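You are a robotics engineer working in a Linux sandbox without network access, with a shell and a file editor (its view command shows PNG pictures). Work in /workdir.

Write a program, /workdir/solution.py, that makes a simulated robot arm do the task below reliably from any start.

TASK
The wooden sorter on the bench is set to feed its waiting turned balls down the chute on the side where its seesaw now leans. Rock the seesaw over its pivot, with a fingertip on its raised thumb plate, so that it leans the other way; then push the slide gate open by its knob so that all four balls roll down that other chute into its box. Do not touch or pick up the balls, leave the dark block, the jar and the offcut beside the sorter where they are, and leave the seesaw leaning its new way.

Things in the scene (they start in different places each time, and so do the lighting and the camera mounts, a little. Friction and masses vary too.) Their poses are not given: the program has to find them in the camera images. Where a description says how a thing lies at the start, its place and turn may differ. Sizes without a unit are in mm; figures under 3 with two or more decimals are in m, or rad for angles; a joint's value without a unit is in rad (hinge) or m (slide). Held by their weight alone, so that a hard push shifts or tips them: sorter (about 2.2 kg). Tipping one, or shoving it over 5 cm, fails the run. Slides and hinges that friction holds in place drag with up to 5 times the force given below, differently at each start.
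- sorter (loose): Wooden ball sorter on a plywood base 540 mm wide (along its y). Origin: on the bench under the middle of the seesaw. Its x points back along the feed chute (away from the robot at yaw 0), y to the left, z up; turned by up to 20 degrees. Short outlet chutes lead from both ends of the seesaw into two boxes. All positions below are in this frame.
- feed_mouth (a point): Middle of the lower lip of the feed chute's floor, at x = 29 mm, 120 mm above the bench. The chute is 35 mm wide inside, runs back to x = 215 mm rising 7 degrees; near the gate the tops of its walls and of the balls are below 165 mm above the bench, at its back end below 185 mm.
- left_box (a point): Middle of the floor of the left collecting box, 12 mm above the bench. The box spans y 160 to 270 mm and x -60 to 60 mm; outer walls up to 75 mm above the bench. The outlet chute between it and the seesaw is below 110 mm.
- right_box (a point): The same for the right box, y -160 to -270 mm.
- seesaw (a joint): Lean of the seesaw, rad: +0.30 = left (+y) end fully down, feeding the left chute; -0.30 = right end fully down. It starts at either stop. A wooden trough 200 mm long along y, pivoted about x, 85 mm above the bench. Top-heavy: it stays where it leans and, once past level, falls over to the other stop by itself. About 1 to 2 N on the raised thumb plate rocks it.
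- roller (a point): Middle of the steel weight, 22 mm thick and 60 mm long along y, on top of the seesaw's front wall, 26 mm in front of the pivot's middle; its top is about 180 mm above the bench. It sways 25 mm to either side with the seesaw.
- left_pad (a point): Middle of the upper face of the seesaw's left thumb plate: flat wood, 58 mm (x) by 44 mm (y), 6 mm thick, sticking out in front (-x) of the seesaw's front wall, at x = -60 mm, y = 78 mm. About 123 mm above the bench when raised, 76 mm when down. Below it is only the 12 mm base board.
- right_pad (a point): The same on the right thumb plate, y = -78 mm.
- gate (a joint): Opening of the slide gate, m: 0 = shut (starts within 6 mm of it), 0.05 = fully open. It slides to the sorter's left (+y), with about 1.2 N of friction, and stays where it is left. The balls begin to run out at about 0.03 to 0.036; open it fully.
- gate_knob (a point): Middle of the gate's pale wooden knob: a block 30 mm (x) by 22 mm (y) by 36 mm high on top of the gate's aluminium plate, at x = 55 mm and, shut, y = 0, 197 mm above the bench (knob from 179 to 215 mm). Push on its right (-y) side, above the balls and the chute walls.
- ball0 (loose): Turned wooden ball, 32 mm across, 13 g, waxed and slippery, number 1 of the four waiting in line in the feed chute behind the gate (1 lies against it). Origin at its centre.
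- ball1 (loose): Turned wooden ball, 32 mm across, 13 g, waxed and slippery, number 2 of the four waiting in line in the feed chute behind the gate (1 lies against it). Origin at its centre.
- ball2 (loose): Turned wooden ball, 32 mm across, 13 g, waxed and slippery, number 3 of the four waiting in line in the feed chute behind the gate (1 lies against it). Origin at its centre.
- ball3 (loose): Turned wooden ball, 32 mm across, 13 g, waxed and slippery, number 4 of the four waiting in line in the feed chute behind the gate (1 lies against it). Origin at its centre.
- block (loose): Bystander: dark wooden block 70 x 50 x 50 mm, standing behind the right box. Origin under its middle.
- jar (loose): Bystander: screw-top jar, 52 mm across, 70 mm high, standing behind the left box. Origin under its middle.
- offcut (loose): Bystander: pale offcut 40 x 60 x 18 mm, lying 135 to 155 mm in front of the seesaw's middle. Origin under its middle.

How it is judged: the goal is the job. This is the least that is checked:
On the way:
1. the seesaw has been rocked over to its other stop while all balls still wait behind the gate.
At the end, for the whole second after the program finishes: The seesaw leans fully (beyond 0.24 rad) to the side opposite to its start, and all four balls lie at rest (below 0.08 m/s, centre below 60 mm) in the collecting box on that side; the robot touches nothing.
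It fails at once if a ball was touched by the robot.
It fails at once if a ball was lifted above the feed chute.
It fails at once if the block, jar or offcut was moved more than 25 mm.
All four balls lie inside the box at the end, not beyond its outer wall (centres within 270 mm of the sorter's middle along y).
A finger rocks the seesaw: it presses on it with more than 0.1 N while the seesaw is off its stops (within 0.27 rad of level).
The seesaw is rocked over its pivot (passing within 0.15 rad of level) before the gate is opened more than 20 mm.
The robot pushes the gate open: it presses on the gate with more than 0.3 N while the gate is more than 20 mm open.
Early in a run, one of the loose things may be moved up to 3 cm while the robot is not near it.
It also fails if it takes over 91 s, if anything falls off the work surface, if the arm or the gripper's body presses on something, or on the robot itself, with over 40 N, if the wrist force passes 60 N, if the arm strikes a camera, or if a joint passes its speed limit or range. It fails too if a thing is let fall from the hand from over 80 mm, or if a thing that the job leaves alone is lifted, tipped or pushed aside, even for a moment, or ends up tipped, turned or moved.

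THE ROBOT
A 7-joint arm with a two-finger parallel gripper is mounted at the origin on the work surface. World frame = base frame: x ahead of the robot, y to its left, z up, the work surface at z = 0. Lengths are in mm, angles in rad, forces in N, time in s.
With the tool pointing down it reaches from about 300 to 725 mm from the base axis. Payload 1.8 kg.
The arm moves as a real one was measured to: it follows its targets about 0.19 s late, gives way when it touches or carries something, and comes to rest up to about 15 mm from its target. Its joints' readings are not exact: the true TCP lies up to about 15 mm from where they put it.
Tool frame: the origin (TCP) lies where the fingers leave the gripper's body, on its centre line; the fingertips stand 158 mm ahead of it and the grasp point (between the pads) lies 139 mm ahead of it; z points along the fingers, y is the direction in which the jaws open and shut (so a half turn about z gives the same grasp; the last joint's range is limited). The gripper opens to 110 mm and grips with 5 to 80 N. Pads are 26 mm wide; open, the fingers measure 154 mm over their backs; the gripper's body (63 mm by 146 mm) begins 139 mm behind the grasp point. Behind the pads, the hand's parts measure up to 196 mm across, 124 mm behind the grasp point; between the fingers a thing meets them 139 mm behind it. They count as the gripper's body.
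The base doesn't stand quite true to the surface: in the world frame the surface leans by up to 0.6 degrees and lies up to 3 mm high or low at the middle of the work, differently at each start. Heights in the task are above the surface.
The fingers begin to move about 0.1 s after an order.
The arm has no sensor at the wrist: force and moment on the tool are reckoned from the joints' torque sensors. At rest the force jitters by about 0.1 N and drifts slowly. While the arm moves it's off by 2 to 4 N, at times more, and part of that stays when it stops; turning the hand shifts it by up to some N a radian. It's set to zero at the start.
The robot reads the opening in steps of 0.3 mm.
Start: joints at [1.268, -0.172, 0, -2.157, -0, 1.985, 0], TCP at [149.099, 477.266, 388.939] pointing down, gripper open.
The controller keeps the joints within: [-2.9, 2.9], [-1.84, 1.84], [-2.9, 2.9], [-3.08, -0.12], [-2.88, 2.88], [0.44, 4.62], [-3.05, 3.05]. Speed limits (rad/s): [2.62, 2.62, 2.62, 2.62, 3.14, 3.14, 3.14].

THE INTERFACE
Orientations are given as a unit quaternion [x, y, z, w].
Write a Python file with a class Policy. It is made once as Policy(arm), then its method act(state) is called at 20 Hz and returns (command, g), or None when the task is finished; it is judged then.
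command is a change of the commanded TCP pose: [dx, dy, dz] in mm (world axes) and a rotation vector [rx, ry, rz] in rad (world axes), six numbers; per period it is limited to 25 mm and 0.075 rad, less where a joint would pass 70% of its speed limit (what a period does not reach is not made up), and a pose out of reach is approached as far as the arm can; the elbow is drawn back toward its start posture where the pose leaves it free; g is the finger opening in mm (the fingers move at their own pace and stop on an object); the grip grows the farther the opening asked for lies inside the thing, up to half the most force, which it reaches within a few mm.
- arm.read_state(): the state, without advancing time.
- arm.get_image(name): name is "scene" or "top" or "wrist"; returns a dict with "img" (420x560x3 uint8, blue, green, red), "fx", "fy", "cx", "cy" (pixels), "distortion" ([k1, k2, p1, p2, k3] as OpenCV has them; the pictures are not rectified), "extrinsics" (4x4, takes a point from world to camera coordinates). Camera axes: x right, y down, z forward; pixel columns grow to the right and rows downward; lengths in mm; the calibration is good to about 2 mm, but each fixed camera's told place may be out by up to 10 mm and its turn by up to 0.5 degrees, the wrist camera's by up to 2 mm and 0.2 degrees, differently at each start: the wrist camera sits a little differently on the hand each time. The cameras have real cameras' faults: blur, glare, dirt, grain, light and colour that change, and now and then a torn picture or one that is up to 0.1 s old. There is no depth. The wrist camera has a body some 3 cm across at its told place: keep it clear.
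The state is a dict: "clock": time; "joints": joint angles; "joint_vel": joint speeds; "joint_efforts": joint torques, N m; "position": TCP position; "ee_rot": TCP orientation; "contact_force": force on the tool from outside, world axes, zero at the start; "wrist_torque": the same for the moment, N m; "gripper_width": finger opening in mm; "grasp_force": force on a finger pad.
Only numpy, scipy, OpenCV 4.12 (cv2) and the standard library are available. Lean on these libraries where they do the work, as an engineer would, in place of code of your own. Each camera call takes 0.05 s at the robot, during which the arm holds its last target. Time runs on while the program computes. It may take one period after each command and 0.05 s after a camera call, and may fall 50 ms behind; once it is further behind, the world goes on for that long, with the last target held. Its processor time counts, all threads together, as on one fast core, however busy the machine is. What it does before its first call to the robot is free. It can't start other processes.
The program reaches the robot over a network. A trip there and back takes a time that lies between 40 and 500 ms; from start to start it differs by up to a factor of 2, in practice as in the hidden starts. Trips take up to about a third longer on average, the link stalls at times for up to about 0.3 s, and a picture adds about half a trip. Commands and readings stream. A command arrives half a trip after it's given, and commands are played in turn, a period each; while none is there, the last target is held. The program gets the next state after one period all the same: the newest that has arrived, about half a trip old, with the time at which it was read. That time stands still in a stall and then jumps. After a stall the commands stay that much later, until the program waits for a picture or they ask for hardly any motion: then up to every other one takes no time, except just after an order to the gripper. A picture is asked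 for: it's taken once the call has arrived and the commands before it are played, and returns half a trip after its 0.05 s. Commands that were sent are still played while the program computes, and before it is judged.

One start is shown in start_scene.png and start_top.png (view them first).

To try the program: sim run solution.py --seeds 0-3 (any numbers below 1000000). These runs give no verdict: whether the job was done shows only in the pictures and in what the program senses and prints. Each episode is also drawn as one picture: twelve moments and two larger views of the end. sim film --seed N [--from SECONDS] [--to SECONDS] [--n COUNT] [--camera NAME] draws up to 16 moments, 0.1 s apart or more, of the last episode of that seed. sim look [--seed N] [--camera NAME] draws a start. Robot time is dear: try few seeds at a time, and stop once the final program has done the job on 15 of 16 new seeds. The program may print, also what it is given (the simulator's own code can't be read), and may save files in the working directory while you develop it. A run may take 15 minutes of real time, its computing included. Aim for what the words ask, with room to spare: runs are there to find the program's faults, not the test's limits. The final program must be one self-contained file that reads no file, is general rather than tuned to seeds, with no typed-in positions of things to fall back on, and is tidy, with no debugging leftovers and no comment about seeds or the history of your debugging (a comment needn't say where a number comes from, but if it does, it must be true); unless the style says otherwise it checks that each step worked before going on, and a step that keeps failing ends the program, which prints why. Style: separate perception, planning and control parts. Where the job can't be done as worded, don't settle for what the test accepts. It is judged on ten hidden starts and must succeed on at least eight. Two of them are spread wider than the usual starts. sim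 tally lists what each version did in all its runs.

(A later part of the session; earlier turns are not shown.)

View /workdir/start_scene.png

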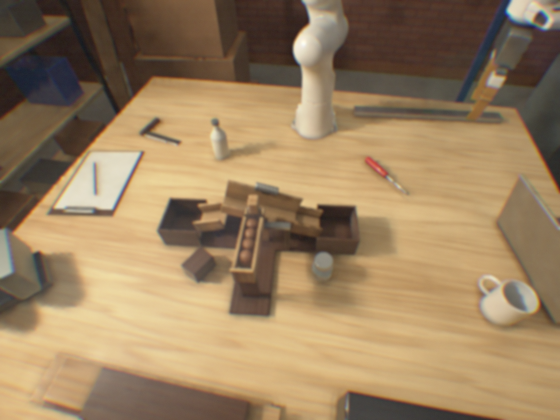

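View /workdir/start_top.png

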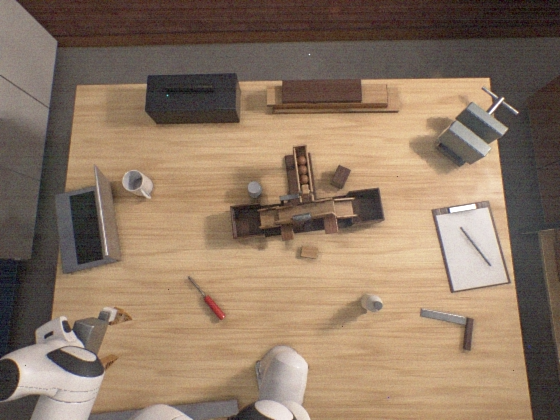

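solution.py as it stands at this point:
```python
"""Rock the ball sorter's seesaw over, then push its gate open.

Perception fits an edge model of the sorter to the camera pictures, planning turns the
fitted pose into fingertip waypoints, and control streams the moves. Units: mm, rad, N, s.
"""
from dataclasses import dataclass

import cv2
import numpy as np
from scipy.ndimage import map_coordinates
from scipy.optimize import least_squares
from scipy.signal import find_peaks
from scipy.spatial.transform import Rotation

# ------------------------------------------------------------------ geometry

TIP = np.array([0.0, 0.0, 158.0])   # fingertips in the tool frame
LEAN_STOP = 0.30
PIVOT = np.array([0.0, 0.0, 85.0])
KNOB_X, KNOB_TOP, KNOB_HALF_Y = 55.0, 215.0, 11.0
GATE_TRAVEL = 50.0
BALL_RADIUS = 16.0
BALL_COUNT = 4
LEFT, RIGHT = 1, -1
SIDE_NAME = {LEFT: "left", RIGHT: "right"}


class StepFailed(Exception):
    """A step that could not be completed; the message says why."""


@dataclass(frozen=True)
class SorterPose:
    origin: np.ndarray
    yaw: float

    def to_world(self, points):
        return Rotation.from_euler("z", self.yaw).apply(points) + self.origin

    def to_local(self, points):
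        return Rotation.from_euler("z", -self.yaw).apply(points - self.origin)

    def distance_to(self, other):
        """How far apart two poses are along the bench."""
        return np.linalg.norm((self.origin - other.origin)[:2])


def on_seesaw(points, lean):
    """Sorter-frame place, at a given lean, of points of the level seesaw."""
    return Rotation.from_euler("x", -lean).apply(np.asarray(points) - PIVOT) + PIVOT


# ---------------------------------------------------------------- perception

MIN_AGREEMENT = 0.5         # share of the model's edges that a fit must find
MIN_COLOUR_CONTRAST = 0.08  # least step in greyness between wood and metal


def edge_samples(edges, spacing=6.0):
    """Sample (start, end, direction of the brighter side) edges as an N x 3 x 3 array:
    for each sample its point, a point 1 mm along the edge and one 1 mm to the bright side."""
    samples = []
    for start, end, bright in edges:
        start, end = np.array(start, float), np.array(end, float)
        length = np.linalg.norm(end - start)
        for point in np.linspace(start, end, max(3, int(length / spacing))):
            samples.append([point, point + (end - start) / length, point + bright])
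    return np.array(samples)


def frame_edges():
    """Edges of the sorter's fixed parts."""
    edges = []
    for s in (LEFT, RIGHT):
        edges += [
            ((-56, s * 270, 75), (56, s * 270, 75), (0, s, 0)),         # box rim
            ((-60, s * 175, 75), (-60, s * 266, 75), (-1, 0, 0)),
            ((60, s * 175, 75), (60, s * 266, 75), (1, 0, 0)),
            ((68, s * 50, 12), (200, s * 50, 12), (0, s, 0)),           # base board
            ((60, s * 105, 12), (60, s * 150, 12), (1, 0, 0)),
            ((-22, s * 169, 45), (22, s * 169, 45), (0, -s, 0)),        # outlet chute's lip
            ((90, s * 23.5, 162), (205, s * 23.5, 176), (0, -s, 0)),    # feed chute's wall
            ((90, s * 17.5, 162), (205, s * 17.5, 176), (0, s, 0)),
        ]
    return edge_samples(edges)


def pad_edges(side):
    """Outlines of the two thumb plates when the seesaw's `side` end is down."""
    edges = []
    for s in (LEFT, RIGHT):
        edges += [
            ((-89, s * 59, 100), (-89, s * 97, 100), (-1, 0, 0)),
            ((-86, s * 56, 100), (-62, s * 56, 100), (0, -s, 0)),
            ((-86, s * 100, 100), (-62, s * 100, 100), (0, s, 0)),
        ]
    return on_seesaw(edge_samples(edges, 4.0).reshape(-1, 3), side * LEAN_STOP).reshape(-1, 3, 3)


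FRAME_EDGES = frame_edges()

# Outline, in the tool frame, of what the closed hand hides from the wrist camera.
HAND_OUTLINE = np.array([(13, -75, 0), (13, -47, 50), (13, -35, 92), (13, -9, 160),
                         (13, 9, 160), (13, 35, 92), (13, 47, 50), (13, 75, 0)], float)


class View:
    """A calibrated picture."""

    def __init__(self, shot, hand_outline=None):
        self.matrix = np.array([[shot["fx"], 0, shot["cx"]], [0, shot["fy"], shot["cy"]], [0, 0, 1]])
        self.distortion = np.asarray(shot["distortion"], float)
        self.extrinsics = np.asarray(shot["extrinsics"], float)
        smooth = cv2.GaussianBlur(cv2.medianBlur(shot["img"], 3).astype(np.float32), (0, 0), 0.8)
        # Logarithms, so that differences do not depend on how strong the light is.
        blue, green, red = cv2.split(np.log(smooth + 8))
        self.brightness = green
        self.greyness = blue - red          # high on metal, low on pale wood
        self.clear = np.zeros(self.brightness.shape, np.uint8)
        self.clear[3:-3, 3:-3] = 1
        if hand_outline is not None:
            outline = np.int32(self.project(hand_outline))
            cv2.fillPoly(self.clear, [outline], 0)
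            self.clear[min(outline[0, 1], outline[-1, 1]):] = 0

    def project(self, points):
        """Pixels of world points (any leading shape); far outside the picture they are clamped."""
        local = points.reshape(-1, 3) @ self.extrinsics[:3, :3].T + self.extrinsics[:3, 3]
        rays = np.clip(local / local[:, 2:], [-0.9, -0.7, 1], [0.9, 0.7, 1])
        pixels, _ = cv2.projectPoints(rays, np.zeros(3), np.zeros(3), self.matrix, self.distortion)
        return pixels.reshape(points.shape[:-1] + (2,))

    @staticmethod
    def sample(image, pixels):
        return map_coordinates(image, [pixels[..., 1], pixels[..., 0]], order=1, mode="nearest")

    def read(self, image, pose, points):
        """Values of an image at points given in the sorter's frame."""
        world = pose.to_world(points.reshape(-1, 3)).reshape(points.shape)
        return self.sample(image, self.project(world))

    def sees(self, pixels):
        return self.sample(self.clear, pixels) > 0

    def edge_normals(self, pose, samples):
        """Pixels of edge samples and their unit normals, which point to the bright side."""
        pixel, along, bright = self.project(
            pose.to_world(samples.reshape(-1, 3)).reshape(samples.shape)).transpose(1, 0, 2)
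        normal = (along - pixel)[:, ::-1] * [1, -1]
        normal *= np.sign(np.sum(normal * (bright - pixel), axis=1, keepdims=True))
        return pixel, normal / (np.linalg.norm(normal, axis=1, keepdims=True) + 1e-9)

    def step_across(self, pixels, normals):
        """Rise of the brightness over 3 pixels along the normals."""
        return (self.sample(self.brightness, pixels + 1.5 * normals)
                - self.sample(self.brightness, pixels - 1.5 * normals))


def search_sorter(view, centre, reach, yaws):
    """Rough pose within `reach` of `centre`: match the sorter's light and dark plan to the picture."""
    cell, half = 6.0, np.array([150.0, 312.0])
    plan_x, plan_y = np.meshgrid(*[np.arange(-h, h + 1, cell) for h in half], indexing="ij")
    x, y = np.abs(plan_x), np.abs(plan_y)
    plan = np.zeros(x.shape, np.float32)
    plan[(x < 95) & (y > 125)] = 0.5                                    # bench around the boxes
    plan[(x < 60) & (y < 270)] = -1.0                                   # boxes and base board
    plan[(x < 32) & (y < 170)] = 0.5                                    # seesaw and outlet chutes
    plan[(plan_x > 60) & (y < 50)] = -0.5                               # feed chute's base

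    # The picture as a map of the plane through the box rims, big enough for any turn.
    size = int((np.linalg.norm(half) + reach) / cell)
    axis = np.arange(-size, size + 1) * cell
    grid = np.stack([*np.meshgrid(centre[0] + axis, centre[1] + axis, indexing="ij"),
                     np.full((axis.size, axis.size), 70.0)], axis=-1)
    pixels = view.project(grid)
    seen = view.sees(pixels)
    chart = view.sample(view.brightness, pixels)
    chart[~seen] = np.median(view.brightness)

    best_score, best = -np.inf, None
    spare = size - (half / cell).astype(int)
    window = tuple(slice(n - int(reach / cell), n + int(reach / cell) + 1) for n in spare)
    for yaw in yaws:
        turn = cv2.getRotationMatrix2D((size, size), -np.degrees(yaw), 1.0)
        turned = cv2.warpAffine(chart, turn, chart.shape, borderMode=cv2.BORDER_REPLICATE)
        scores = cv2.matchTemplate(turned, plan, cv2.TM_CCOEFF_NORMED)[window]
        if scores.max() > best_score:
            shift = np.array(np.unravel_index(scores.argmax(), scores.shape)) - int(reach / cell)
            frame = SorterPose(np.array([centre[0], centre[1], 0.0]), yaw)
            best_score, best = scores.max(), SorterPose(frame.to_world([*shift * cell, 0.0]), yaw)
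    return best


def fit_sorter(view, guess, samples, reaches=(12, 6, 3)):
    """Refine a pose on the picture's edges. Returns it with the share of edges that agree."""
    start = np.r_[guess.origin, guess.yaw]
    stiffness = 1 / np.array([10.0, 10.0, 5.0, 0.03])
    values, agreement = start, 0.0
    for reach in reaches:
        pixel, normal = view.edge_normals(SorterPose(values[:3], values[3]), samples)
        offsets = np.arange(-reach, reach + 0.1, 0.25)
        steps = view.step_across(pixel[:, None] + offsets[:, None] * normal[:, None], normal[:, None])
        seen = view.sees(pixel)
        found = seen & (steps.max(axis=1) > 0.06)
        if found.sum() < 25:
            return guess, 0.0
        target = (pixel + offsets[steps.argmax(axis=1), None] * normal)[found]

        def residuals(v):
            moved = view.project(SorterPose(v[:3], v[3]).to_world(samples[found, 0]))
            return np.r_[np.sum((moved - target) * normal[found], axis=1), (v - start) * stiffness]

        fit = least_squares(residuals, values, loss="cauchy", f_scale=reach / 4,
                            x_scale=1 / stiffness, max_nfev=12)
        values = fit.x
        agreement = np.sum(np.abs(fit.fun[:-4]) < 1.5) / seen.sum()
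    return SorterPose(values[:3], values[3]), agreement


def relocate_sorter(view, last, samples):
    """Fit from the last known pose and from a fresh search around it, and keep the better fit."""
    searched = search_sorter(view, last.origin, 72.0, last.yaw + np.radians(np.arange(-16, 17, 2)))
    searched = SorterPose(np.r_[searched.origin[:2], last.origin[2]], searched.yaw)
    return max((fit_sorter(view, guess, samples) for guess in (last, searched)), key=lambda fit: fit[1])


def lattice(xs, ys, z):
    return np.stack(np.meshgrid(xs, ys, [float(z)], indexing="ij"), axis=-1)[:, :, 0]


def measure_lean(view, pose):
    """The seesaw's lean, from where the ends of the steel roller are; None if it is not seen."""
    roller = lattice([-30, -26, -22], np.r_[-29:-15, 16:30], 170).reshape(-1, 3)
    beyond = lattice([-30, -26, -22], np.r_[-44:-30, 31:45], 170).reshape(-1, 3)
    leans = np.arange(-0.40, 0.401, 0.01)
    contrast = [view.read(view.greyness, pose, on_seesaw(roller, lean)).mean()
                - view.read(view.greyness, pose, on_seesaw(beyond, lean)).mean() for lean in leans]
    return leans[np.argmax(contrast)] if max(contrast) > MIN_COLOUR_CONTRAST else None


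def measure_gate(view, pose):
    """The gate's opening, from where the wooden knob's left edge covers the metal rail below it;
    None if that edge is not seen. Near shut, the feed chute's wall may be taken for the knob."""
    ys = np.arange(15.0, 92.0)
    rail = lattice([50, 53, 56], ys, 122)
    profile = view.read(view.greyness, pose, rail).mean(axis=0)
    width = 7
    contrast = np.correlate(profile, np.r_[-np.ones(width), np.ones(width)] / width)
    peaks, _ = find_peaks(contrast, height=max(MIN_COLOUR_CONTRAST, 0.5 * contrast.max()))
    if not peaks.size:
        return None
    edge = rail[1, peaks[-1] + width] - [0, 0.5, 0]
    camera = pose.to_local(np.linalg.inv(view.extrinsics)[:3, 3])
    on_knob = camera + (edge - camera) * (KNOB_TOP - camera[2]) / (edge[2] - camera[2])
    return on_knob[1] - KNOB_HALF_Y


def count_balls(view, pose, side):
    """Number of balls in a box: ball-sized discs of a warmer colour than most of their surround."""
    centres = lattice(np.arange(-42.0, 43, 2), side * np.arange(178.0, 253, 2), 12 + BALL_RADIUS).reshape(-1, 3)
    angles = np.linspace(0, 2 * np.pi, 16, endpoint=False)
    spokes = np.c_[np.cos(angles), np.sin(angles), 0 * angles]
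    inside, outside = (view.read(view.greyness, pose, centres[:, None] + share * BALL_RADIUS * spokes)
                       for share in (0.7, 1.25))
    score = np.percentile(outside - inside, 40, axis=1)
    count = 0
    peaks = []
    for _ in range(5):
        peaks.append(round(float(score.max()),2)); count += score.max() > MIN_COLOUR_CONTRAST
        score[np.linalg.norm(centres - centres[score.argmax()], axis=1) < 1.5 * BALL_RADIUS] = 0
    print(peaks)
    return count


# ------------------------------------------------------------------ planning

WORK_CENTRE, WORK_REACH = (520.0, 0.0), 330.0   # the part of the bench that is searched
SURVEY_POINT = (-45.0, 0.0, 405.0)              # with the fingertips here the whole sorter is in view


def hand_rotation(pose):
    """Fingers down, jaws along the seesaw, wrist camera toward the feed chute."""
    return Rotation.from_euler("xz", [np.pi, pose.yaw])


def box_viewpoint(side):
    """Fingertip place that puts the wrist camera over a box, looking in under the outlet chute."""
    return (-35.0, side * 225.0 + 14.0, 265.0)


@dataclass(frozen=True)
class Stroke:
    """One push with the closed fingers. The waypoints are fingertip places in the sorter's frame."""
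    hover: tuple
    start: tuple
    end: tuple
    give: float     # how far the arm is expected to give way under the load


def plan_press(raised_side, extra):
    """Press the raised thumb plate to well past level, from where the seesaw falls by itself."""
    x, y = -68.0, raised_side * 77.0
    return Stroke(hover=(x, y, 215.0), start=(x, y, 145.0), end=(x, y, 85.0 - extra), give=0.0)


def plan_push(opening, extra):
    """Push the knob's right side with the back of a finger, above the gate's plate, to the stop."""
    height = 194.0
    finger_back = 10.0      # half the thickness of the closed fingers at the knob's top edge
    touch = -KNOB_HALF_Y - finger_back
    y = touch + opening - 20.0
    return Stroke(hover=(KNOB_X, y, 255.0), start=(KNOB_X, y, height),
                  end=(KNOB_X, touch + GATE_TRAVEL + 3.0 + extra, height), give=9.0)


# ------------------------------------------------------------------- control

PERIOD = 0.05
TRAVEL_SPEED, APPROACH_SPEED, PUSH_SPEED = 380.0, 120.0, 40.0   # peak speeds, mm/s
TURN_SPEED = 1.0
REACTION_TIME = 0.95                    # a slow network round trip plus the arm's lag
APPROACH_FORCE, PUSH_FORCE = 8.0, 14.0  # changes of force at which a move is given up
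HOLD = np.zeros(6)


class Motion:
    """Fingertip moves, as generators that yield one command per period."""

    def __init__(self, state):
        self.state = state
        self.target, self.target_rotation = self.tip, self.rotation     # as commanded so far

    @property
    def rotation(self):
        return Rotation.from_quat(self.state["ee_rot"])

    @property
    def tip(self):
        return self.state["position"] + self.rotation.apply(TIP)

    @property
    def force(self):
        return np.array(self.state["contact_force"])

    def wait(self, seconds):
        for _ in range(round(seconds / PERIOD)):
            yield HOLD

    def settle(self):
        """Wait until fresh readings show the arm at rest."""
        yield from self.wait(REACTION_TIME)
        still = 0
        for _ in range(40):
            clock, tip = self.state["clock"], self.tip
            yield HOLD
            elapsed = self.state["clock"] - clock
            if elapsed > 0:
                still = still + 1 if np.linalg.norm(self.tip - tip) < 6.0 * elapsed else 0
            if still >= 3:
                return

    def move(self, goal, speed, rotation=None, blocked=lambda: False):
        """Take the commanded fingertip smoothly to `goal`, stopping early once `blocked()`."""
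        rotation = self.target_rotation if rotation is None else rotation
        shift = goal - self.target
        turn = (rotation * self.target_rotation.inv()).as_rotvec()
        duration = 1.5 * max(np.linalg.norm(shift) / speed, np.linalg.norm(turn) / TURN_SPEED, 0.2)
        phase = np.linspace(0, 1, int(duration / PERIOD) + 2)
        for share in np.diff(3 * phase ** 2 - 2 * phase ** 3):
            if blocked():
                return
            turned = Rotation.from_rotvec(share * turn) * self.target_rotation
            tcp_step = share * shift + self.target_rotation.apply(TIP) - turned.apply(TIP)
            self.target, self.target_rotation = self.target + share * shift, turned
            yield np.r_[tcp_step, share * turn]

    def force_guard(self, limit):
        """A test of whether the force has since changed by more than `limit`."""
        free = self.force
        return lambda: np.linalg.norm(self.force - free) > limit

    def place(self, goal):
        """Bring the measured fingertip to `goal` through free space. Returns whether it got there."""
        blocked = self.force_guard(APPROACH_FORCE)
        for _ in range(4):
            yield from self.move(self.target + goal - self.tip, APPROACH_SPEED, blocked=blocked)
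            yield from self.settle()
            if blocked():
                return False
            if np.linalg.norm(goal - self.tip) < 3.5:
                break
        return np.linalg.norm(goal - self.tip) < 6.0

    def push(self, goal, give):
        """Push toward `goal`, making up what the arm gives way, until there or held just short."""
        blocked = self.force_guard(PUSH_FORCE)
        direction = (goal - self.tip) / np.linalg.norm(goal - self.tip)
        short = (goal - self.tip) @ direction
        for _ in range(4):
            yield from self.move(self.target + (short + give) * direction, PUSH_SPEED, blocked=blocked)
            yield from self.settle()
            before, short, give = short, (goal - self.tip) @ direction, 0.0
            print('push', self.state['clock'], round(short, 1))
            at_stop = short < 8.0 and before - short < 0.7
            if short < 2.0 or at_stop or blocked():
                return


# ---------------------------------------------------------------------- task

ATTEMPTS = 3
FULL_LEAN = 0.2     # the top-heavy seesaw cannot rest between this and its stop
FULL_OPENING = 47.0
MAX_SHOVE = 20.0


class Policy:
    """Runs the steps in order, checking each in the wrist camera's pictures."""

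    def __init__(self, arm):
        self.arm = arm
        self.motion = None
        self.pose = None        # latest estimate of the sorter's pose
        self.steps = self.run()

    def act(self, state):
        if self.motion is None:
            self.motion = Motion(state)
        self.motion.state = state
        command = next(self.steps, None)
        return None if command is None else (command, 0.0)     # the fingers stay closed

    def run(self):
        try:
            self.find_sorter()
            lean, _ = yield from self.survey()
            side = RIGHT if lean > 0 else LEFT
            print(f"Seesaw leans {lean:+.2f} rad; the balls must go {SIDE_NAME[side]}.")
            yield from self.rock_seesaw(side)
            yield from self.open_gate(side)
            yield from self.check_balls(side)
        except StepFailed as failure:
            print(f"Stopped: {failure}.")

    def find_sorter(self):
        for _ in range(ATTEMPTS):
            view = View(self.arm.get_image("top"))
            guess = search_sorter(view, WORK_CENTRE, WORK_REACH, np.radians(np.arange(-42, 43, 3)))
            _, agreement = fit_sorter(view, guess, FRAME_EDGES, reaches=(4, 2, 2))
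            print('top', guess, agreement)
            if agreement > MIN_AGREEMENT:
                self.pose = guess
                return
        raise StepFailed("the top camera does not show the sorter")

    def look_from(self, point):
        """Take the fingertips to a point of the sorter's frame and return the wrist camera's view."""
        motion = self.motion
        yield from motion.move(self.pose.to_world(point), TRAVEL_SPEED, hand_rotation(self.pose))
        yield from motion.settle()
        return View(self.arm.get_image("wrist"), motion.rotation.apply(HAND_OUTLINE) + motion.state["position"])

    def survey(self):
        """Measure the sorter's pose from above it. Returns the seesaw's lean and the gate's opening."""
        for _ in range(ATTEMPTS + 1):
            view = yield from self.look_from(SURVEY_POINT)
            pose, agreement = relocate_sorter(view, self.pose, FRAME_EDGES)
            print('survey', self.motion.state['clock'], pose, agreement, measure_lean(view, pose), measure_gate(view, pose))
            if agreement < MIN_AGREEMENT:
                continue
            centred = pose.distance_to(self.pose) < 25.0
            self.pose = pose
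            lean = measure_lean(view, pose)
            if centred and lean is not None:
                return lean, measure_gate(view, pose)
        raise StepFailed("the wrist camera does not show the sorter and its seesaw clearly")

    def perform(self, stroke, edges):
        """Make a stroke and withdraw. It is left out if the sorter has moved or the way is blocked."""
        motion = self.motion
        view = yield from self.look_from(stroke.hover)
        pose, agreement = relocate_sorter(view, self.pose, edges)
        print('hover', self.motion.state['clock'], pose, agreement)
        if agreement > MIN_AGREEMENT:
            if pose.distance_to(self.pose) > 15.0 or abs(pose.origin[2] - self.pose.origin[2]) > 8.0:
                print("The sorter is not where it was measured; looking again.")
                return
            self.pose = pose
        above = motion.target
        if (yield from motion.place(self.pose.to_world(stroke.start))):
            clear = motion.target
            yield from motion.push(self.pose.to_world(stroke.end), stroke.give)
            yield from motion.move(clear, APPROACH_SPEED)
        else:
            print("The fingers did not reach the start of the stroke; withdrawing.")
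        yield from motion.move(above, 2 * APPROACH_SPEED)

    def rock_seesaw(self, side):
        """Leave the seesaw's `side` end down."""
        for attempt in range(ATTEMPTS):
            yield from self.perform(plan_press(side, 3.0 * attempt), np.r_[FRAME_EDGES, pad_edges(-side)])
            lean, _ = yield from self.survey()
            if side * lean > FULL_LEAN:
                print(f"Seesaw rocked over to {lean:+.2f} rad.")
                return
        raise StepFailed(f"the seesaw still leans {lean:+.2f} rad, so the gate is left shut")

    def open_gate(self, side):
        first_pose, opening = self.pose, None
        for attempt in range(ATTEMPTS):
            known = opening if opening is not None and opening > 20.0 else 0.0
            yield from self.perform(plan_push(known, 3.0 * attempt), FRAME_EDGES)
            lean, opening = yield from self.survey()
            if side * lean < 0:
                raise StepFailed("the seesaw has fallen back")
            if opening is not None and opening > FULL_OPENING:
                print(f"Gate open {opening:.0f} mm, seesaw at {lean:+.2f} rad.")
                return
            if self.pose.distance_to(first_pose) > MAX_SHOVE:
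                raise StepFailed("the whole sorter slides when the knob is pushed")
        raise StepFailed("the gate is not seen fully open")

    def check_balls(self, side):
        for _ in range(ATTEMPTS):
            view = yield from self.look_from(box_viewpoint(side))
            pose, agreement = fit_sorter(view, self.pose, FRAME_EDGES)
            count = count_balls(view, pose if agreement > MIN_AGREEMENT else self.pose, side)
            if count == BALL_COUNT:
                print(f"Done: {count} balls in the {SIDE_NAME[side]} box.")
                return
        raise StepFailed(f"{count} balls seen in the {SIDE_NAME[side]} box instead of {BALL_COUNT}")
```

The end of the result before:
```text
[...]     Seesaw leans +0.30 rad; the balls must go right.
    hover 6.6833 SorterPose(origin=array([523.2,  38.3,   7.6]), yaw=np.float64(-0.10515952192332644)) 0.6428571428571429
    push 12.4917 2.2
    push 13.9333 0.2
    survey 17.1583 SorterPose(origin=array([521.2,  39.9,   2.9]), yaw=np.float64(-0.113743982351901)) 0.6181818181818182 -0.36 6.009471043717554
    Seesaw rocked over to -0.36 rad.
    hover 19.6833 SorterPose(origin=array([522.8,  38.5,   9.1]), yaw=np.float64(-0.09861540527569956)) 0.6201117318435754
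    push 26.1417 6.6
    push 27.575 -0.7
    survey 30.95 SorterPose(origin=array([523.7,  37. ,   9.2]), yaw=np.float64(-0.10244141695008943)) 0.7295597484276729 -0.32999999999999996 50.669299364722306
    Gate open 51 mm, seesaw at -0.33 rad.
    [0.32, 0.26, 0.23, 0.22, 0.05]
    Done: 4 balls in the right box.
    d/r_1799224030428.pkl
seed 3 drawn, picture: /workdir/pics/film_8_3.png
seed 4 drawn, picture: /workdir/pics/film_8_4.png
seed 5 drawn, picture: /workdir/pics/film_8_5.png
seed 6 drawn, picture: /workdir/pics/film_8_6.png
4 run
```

```bash
cd /workdir; cat > ov.py <<'E'
import pickle,sys
from solution import *
ims=[]
for a in sys.argv[1:]:
    f,i=a.split(':'); sh,log=pickle.load(open(f,'rb'))
    s=sh[int(i)];v=View(s['shot'],Rotation.from_quat(s['st']['ee_rot']).apply(HAND_OUTLINE)+s['st']['position'])
    p,a=relocate_sorter(v,SorterPose(*s['pose']),FRAME_EDGES)
    F=2;im=cv2.resize(s['shot']['img'],None,fx=F,fy=F,interpolation=cv2.INTER_CUBIC)
    for q in v.project(p.to_world(FRAME_EDGES[:,0])): cv2.circle(im,tuple(np.int32((q+.5)*F)),1,(0,255,0),-1)
    ims.append(im[:600,:1000] if 0 else im[:600])
cv2.imwrite('m.png',np.vstack([np.hstack(ims[i:i+2]) for i in range(0,len(ims),2)]))
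E
python3 ov.py d/r_1799224030428.pkl:{1,5} d/r_1799224033942.pkl:{4,7} d/r_1799224028822.pkl:{1,6}
```

View /workdir/m.png

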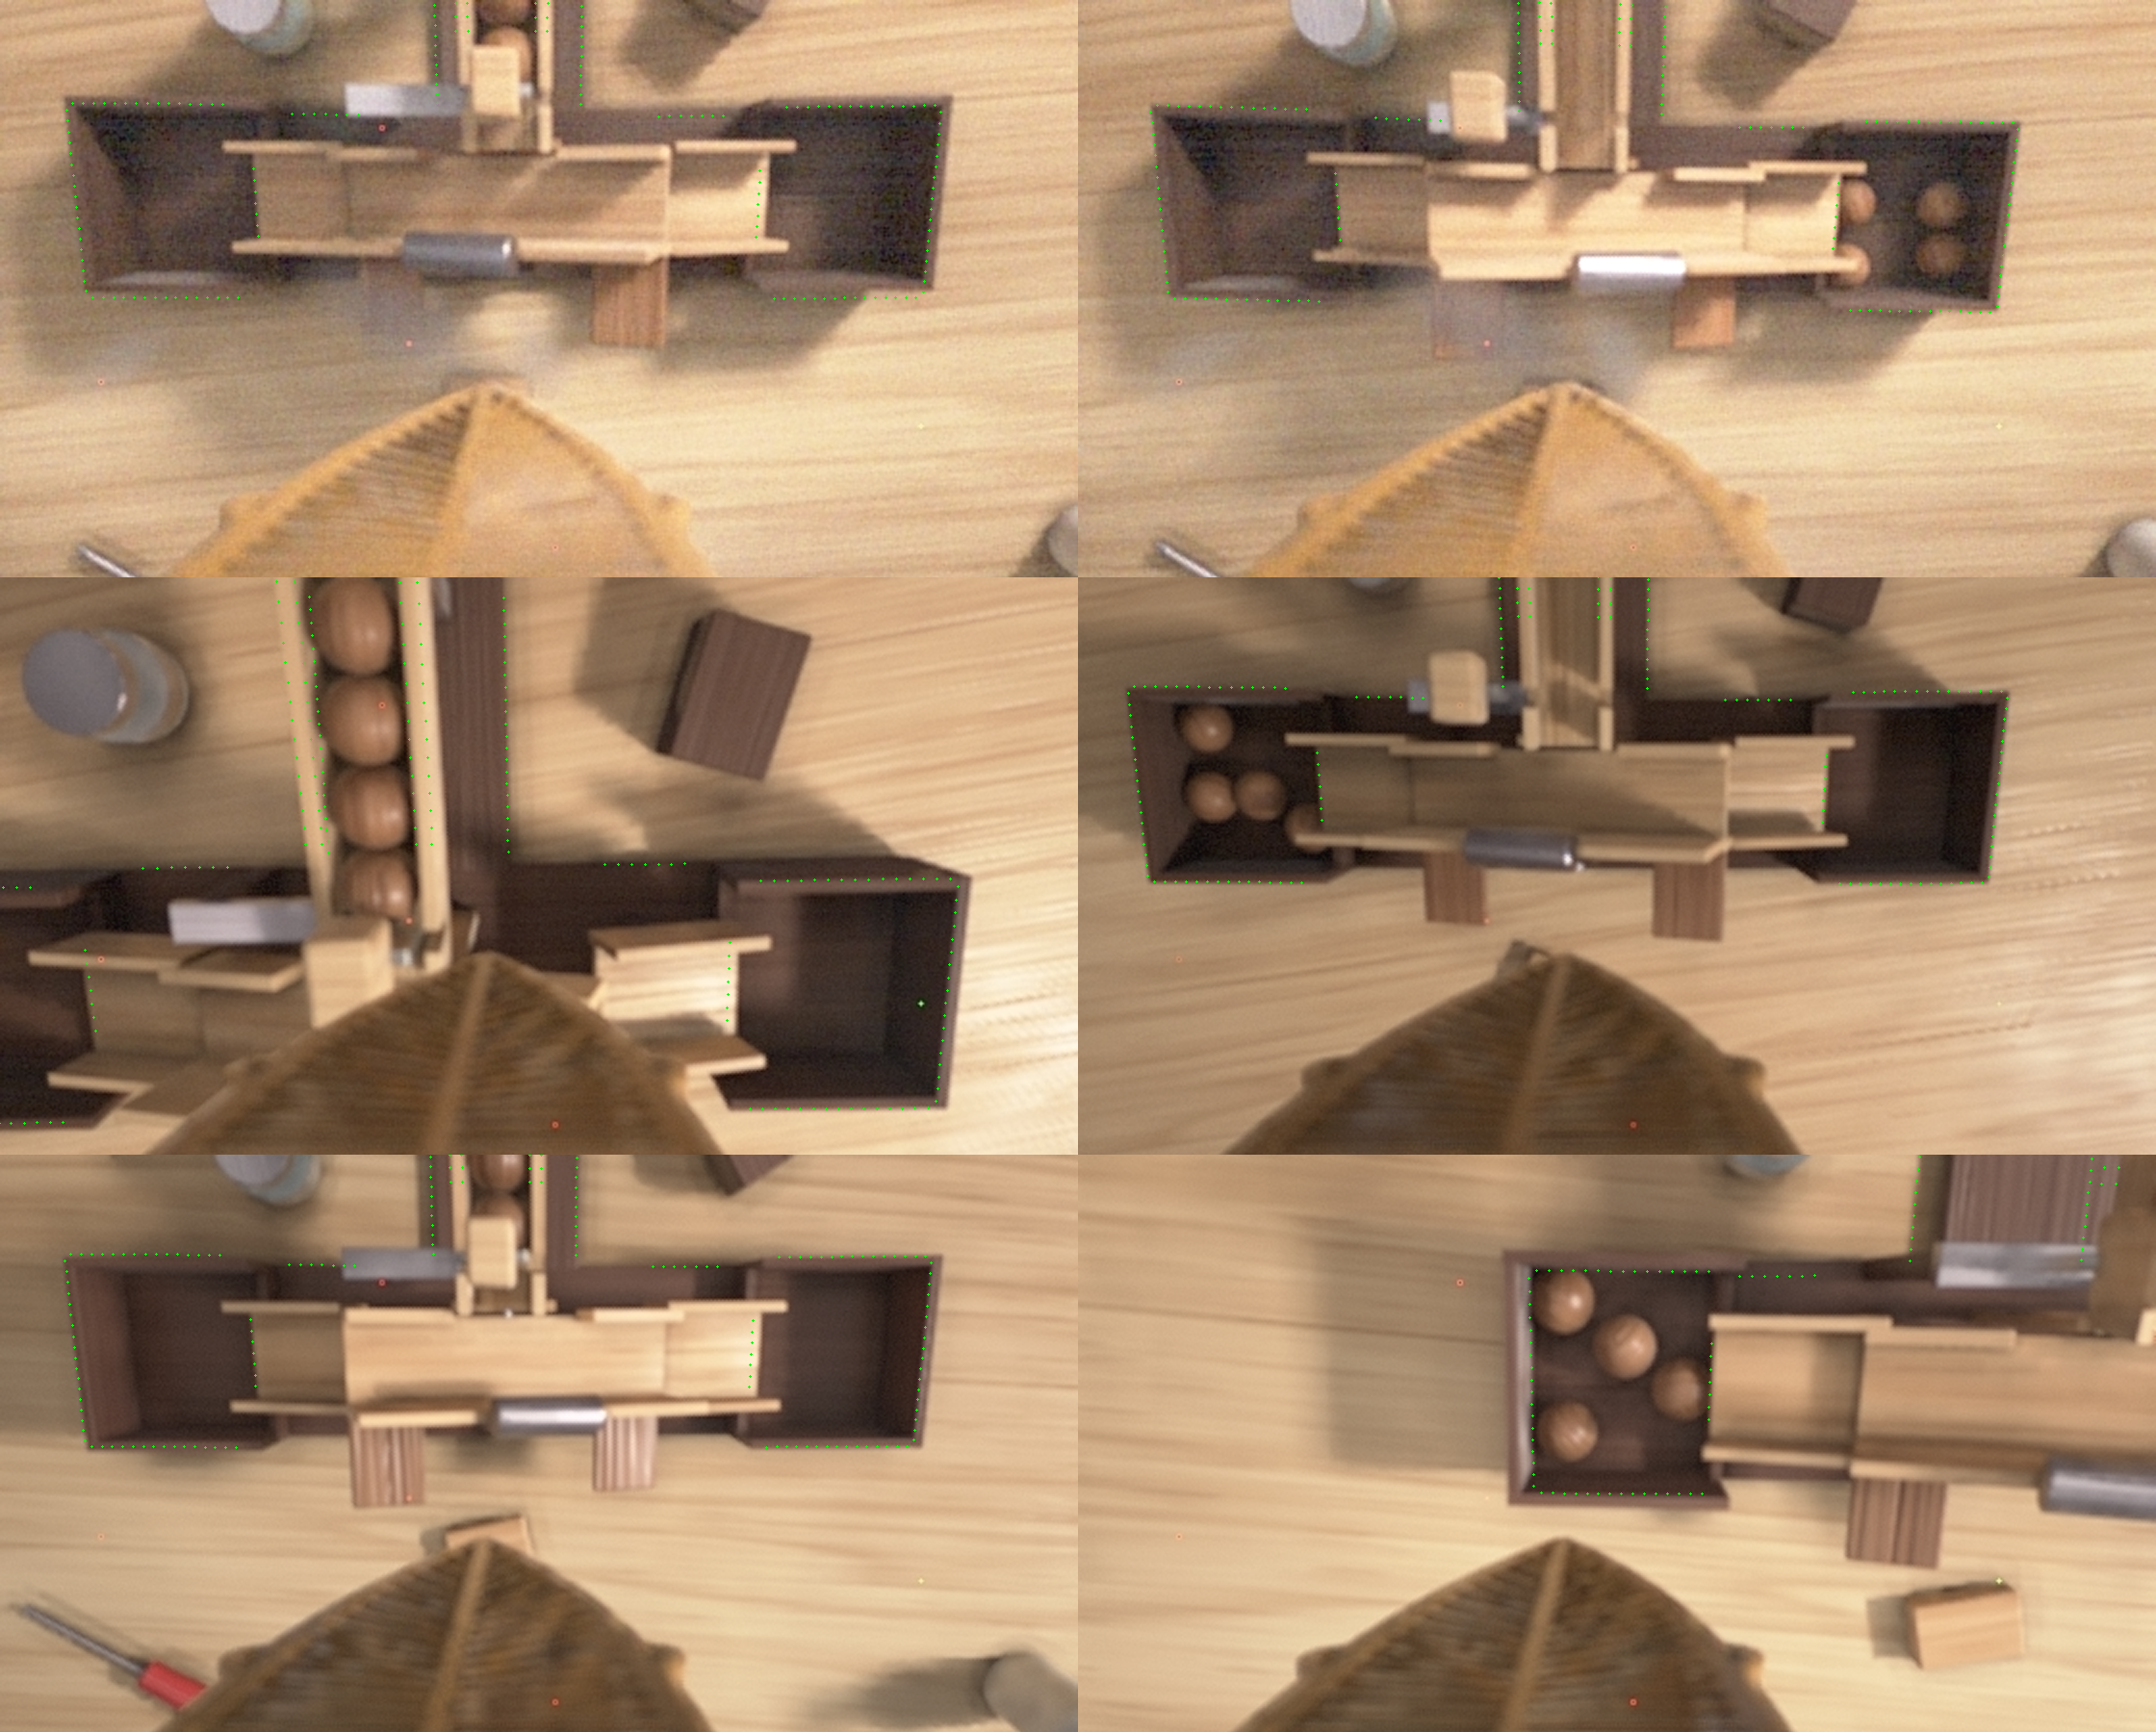

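```bash
cd /workdir; python3 - <<'E'
s=open('solution.py').read()
a=s.index('@dataclass(frozen=True)\nclass SorterPose');b=s.index('    def distance_to')
s=s[:a]+'''@dataclass(frozen=True)
class SorterPose:
    origin: np.ndarray
    yaw: float
    tilt: tuple = (0.0, 0.0)    # about x and y: the bench's slope plus the error in the arm's readings

    @cached_property
    def matrix(self):
        return Rotation.from_euler("xyz", [*self.tilt, self.yaw]).as_matrix()

    def to_world(self, points):
        return np.asarray(points) @ self.matrix.T + self.origin

    def to_local(self, points):
        return (points - self.origin) @ self.matrix

'''+s[b:]
s=s.replace("from dataclasses import dataclass\n","from dataclasses import dataclass\nfrom functools import cached_property\n")
a=s.index('def frame_edges');b=s.index('# Outline, in')
s=s[:a]+'''def model_edges(camera, lean):
    """The sorter's edges as seen from `camera` (in its frame); with the thumb plates if `lean` is known."""
    def outline_height(outer_face_seen):
        return 0 if outer_face_seen else 75

    front, back = outline_height(camera[0] < -60), outline_height(camera[0] > 60)
    fixed, plates = [], []
    for s in (LEFT, RIGHT):
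        end = outline_height(s * camera[1] > 270)
        fixed += [
            ((-56, s * 270, end), (56, s * 270, end), (0, s, 0)),       # box
            ((-60, s * 175, front), (-60, s * 266, front), (-1, 0, 0)),
            ((60, s * 175, back), (60, s * 266, back), (1, 0, 0)),
            ((60, s * 105, 12), (60, s * 150, 12), (1, 0, 0)),          # base board
            ((-22, s * 169, 45), (22, s * 169, 45), (0, -s, 0)),        # outlet chute's lip
        ]
        if s * camera[1] > -40:                                         # else behind the feed chute
            fixed += [
                ((68, s * 50, 12), (200, s * 50, 12), (0, s, 0)),       # base board
                ((90, s * 17.5, 162), (205, s * 17.5, 176), (0, s, 0)),     # feed chute's wall, inside
            ]
        if s * camera[1] < 25:
            fixed += [((90, s * 23.5, 162), (205, s * 23.5, 176), (0, -s, 0))]  # the same, outside
        plates += [
            ((-89, s * 59, 100), (-89, s * 97, 100), (-1, 0, 0)),
            ((-86, s * 56, 100), (-62, s * 56, 100), (0, -s, 0)),
            ((-86, s * 100, 100), (-62, s * 100, 100), (0, s, 0)),
        ]
    if lean is None:
        return edge_samples(fixed)
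    return np.r_[edge_samples(fixed), on_seesaw(edge_samples(plates), lean)]


'''+s[b:]
s=s.replace('''    return Rotation.from_euler("x", -lean).apply(np.asarray(points) - PIVOT) + PIVOT''','''    return (points - PIVOT) @ Rotation.from_euler("x", -lean).as_matrix().T + PIVOT''')
s=s.replace('''        # Logarithms, so that differences do not depend on how strong the light is.
        blue, green, red = cv2.split(np.log(smooth + 8))
        self.brightness = green
        self.greyness = blue - red          # high on metal, low on pale wood''','''        blue, self.brightness, red = cv2.split(smooth + 8)
        self.greyness = np.log(blue / red)      # high on metal, low on pale wood, in sun or shade''')
s=s.replace('''float)
        smooth =''','''float)
        self.camera = np.linalg.inv(self.extrinsics)[:3, 3]
        smooth =''')
s=s.replace("pose.to_local(np.linalg.inv(view.extrinsics)[:3, 3])","pose.to_local(view.camera)")
s=s.replace('''        world = pose.to_world(points.reshape(-1, 3)).reshape(points.shape)
        return self.sample(image, self.project(world))''','''        return self.sample(image, self.project(pose.to_world(points)))''')
s=s.replace('''self.project(
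            pose.to_world(samples.reshape(-1, 3)).reshape(samples.shape)).transpose''','''self.project(pose.to_world(samples)).transpose''')
s=s.replace("    return best\n","    return best\n").replace("    chart[~seen] = np.median(view.brightness)\n","    chart[~seen] = np.median(view.brightness)\n    chart = np.log(chart)\n")
a=s.index('def fit_sorter');b=s.index('def lattice')
s=s[:a]+'''def fit_sorter(view, guess, lean=None, reaches=(12, 6, 3)):
    """Refine a pose on the picture's edges, sought within ever fewer pixels (`reaches`).
    Returns it with the share of the model's edges that agree."""
    def as_pose(v):
        return SorterPose(v[:3], v[3], tuple(v[4:]))

    samples = model_edges(guess.to_local(view.camera), lean)
    start = np.r_[guess.origin, guess.yaw, 0.0, 0.0]
    spread = np.array([10.0, 10.0, 5.0, 0.03, 0.006, 0.006])    # a change that costs as much as a pixel
    values, agreement = start, 0.0
    for reach in reaches:
        pixel, normal = view.edge_normals(as_pose(values), samples)
        offsets = np.arange(-reach, reach + 0.1, 0.25)
        steps = view.step_across(pixel[:, None] + offsets[:, None] * normal[:, None], normal[:, None])
        seen = view.sees(pixel)
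        found = seen & (steps.max(axis=1) > 0.06 * view.sample(view.brightness, pixel))
        if found.sum() < 25:
            return guess, 0.0
        target = (pixel + offsets[steps.argmax(axis=1), None] * normal)[found]

        def residuals(v):
            moved = view.project(as_pose(v).to_world(samples[found, 0]))
            return np.r_[np.sum((moved - target) * normal[found], axis=1), (v - start) / spread]

        fit = least_squares(residuals, values, loss="cauchy", f_scale=reach / 3, x_scale=spread, max_nfev=15)
        values = fit.x
        agreement = np.sum(np.abs(fit.fun[:-len(values)]) < 1.5) / seen.sum()
    return as_pose(values), agreement


def relocate_sorter(view, last, lean):
    """Fit from the last known pose and from a fresh search around it, and keep the better fit."""
    searched = search_sorter(view, last.origin, 72.0, last.yaw + np.radians(np.arange(-16, 17, 2)))
    searched = SorterPose(np.r_[searched.origin[:2], last.origin[2]], searched.yaw)
    return max((fit_sorter(view, guess, lean) for guess in (last, searched)), key=lambda fit: fit[1])


'''+s[b:]
s=s.replace("fit_sorter(view, guess, FRAME_EDGES, reaches","fit_sorter(view, guess, reaches").replace("relocate_sorter(view, self.pose, FRAME_EDGES)","relocate_sorter(view, self.pose)").replace("def relocate_sorter(view, last, lean)","def relocate_sorter(view, last, lean=None)")
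s=s.replace("def perform(self, stroke, edges)","def perform(self, stroke, lean)").replace("self.pose, edges)","self.pose, lean)").replace("np.r_[FRAME_EDGES, pad_edges(-side)]","-side * LEAN_STOP").replace("attempt), FRAME_EDGES)","attempt), side * LEAN_STOP)").replace("self.pose, FRAME_EDGES)","self.pose)")
open('solution.py','w').write(s)
E
cat > ev.py <<'E'
import pickle,sys,glob
from solution import *
np.set_printoptions(precision=1,suppress=True,linewidth=170)
for f in sys.argv[1:] or sorted(glob.glob('d/r_*')):
    sh,log=pickle.load(open(f,'rb'));print(f);last=None;lean=None
    for i,s in enumerate(sh):
        if s['name']=='top' and i==0:
            v=View(s['shot']);last=search_sorter(v,WORK_CENTRE,WORK_REACH,np.radians(np.arange(-42,43,3)));print(' top',fit_sorter(v,last,reaches=(4,2,2))[1]);continue
        if s['name']!='wrist':continue
        r=Rotation.from_quat(s['st']['ee_rot']);tip=last.to_local(s['st']['position']+r.apply(TIP))
        if tip[2]<205: continue
        v=View(s['shot'],r.apply(HAND_OUTLINE)+s['st']['position'])
        p,a=relocate_sorter(v,last,None if tip[2]>350 else lean)
        ex=''
        if tip[2]>350: last=p;l=measure_lean(v,p);lean=np.sign(l)*.3;ex=(round(float(l),2),measure_gate(v,p))
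        print(' ',i,tip.round(),'pad',p.to_world([-68,0,120]),'knob',p.to_world([55,0,200]),np.degrees([p.yaw,*p.tilt]),round(a,2),ex)
        if abs(tip[1])>150: count_balls(v,p,np.sign(lean))
E
python3 ev.py
```

```text
d/r_1799223828543.pkl
 top 0.8177777777777778
  1 [-44.  -2. 400.] pad [ 418.7 -115.1  122.4] knob [ 535.2 -151.3  203.9] [-17.3  -0.1  -0.7] 0.89 (0.32, np.float64(6.907130652590492))
  2 [-41.  -1. 404.] pad [ 418.4 -116.2  122.2] knob [ 535.3 -152.4  203.2] [-17.3  -0.2  -0.5] 0.91 (0.31, np.float64(5.52611606201301))
  3 [-64. -76. 218.] pad [ 415.8 -113.8  120.2] knob [ 533.6 -148.4  200.5] [-16.8  -0.7  -0.2] 0.88 
  5 [-40.  -2. 397.] pad [ 416.9 -116.5  122.1] knob [ 533.2 -152.3  204.1] [-17.3  -0.2  -0.9] 0.88 (-0.33, np.float64(6.023357176368954))
  6 [ 56. -34. 242.] pad [ 417.8 -113.7  122. ] knob [ 535.2 -149.2  202.4] [-17.1  -0.4  -0.2] 0.83 
  12 [-37.  17. 400.] pad [ 417.7 -116.2  122.7] knob [ 534.5 -152.2  203.9] [-17.3  -0.2  -0.5] 0.89 (-0.34, np.float64(49.64677201347128))
  13 [ -24. -213.  255.] pad [ 416.5 -115.4  113.5] knob [ 534.7 -150.4  193.2] [-17.5  -1.5   0.2] 0.96 
[0.36, 0.25, 0.25, 0.22, 0.04]
d/r_1799223829618.pkl
 top 0.9293478260869565
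  1 [-44.  -4. 400.] pad [444.2 146.5 125.3] knob [561.3 183.3 205.6] [17.2 -0.4 -0.2] 0.96 (-0.32, np.float64(8.94557693181929))
  2 [-44.  -2. 404.] pad [444.4 146.1 125.2] knob [561.7 183.  205.3] [17.2 -0.5 -0.1] 0.94 (-0.32, np.float64(4.6913895906814))
  3 [-63.  72. 217.] pad [440.8 150.6 127.3] knob [557.7 188.8 207.4] [17.6 -0.8 -0.1] 0.83 
  5 [-44.  10. 397.] pad [444.1 146.1 125.4] knob [561.3 183.1 205.5] [17.2 -0.5 -0.1] 0.96 (0.33, np.float64(6.012928725265944))
  6 [ 54. -44. 242.] pad [442.3 147.9 124. ] knob [558.7 184.7 205.5] [17.2 -0.6 -0.7] 0.79 
  12 [-44.  16. 404.] pad [444.  146.4 125.4] knob [561.  183.4 205.8] [17.2 -0.5 -0.2] 0.96 (0.33, np.float64(49.932998393220835))
  13 [-25. 213. 258.] pad [444.6 149.7 118.8] knob [562.9 185.2 197.9] [18.   2.   0.4] 0.92 
[0.34, 0.3, 0.19, 0.13, 0.02]
d/r_1799224028822.pkl
 top 0.9347826086956522
  1 [-44.  -3. 400.] pad [427.8  19.5 121.6] knob [548.4  25.1 205. ] [ 2.4 -0.3 -1.6] 0.84 (-0.32, np.float64(4.83308882562131))
  2 [-64.  74. 207.] pad [424.   24.5 122.7] knob [543.6  30.9 207.4] [ 2.7 -0.6 -2.2] 0.78 
  3 [-36.   6. 398.] pad [427.5  19.1 121.9] knob [548.1  24.7 205.2] [ 2.4 -0.3 -1.6] 0.85 (0.32, np.float64(6.136802633644123))
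  4 [ 58. -44. 240.] pad [427.8  21.2 122.2] knob [549.7  27.4 203.6] [ 2.6 -0.4 -0.6] 0.72 
  5 [-31.  -4. 396.] pad [426.9  25.5 121.6] knob [547.3  32.2 205.3] [ 2.9 -0.4 -1.7] 0.82 (0.32, np.float64(50.310109208450854))
  6 [-34. 236. 256.] pad [421.1  21.4  89. ] knob [544.2  24.3 168.9] [2.9 2.3 0. ] 0.73 
[0.14, 0.14, 0.14, 0.12, 0.01]
d/r_1799224030428.pkl
 top 0.907608695652174
  1 [-43.  -4. 400.] pad [456.5  45.4 129.6] knob [578.7  33.2 209.9] [-5.8 -0.2 -0.1] 0.78 (0.32, np.float64(6.263787108093982))
  2 [-73. -78. 207.] pad [456.1  46.3 127.8] knob [578.5  33.9 207.6] [-6.  -0.3  0.1] 0.74 
  3 [-43.  -6. 397.] pad [455.6  44.6 129.1] knob [577.2  32.5 210.4] [-5.9 -0.3 -0.6] 0.77 (-0.33, np.float64(5.738895783668973))
  4 [ 51. -40. 241.] pad [455.2  45.5 128.2] knob [577.3  34.1 208.7] [-5.6 -0.3 -0.3] 0.77 
  5 [-40.  -4. 402.] pad [455.1  44.4 128.3] knob [575.9  32.4 210.8] [-5.8 -0.3 -1.1] 0.78 (-0.34, np.float64(49.31891749946727))
  6 [ -33. -209.  264.] pad [453.3  45.3 121.6] knob [576.2  37.4 201.4] [-5.7 -3.1  0.1] 0.76 
[0.34, 0.27, 0.24, 0.22, 0.04]
d/r_1799224031635.pkl
 top 0.8152173913043478
  1 [-43.  -4. 401.] pad [520.9 -24.1 126.8] knob [637.9 -60.5 207.5] [-17.5  -0.4  -0.3] 0.89 (0.33, np.float64(6.230221343017803))
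  2 [-70. -76. 206.] pad [520.4 -21.8 124.2] knob [638.1 -57.9 204. ] [-17.7  -0.9   0.1] 0.95 
  3 [-43.  -3. 394.] pad [520.4 -24.3 126.4] knob [637.4 -60.5 207.2] [-17.6  -0.5  -0.4] 0.91 (-0.33, np.float64(5.09066268966955))
  4 [ 55. -46. 242.] pad [520.1 -22.4 125.8] knob [637.6 -58.3 206.1] [-17.4  -0.7  -0.1] 0.82 
  5 [-43.  -3. 395.] pad [522.8 -19.8 126.1] knob [639.6 -55.9 207.3] [-17.4  -0.4  -0.6] 0.92 (-0.32, np.float64(50.56533918797393))
  6 [ -36. -210.  256.] pad [522.3 -19.1 119. ] knob [640.8 -53.7 198.3] [-17.7  -2.1   0.3] 0.95 
[0.19, 0.17, 0.16, 0.16, 0.08]
d/r_1799224033942.pkl
 top 0.967391304347826
  1 [-43.  -4. 400.] pad [474.1 103.3 124. ] knob [594.4  82.8 205.5] [-9.5  0.2 -0.7] 0.95 (-0.33, np.float64(6.74673309116136))
  2 [-65.  73. 211.] pad [471.9 107.8 126. ] knob [593.   88.5 206.6] [-9.1 -0.1 -0.3] 0.8 
  3 [-43.   5. 400.] pad [474.5 102.8 124.5] knob [595.2  82.2 205.3] [-9.5  0.2 -0.4] 0.97 (0.32, np.float64(7.619083610225161))
  4 [ 55. -45. 248.] pad [473.2 103.9 123.6] knob [594.7  83.8 203.4] [-9.3  0.1  0.1] 0.91 
  5 [-40.  -1. 401.] pad [474.4 102.5 124.3] knob [595.2  81.9 205.1] [-9.5  0.2 -0.4] 0.94 (0.33, np.float64(5.4214325405729795))
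  6 [ 55. -44. 248.] pad [473.2 104.  123.5] knob [594.6  83.9 203.4] [-9.4  0.   0. ] 0.94 
  7 [-42.   1. 394.] pad [476.7 111.6 123.5] knob [596.6  91.9 205.8] [-9.1  0.3 -1.1] 0.96 (0.32, np.float64(50.23997200603762))
  8 [-35. 238. 260.] pad [467.7 110.5  95.6] knob [589.3  92.  175.6] [-8.7 -0.   0. ] 0.76 
[0.15, 0.12, 0.1, 0.07, 0.05]
```

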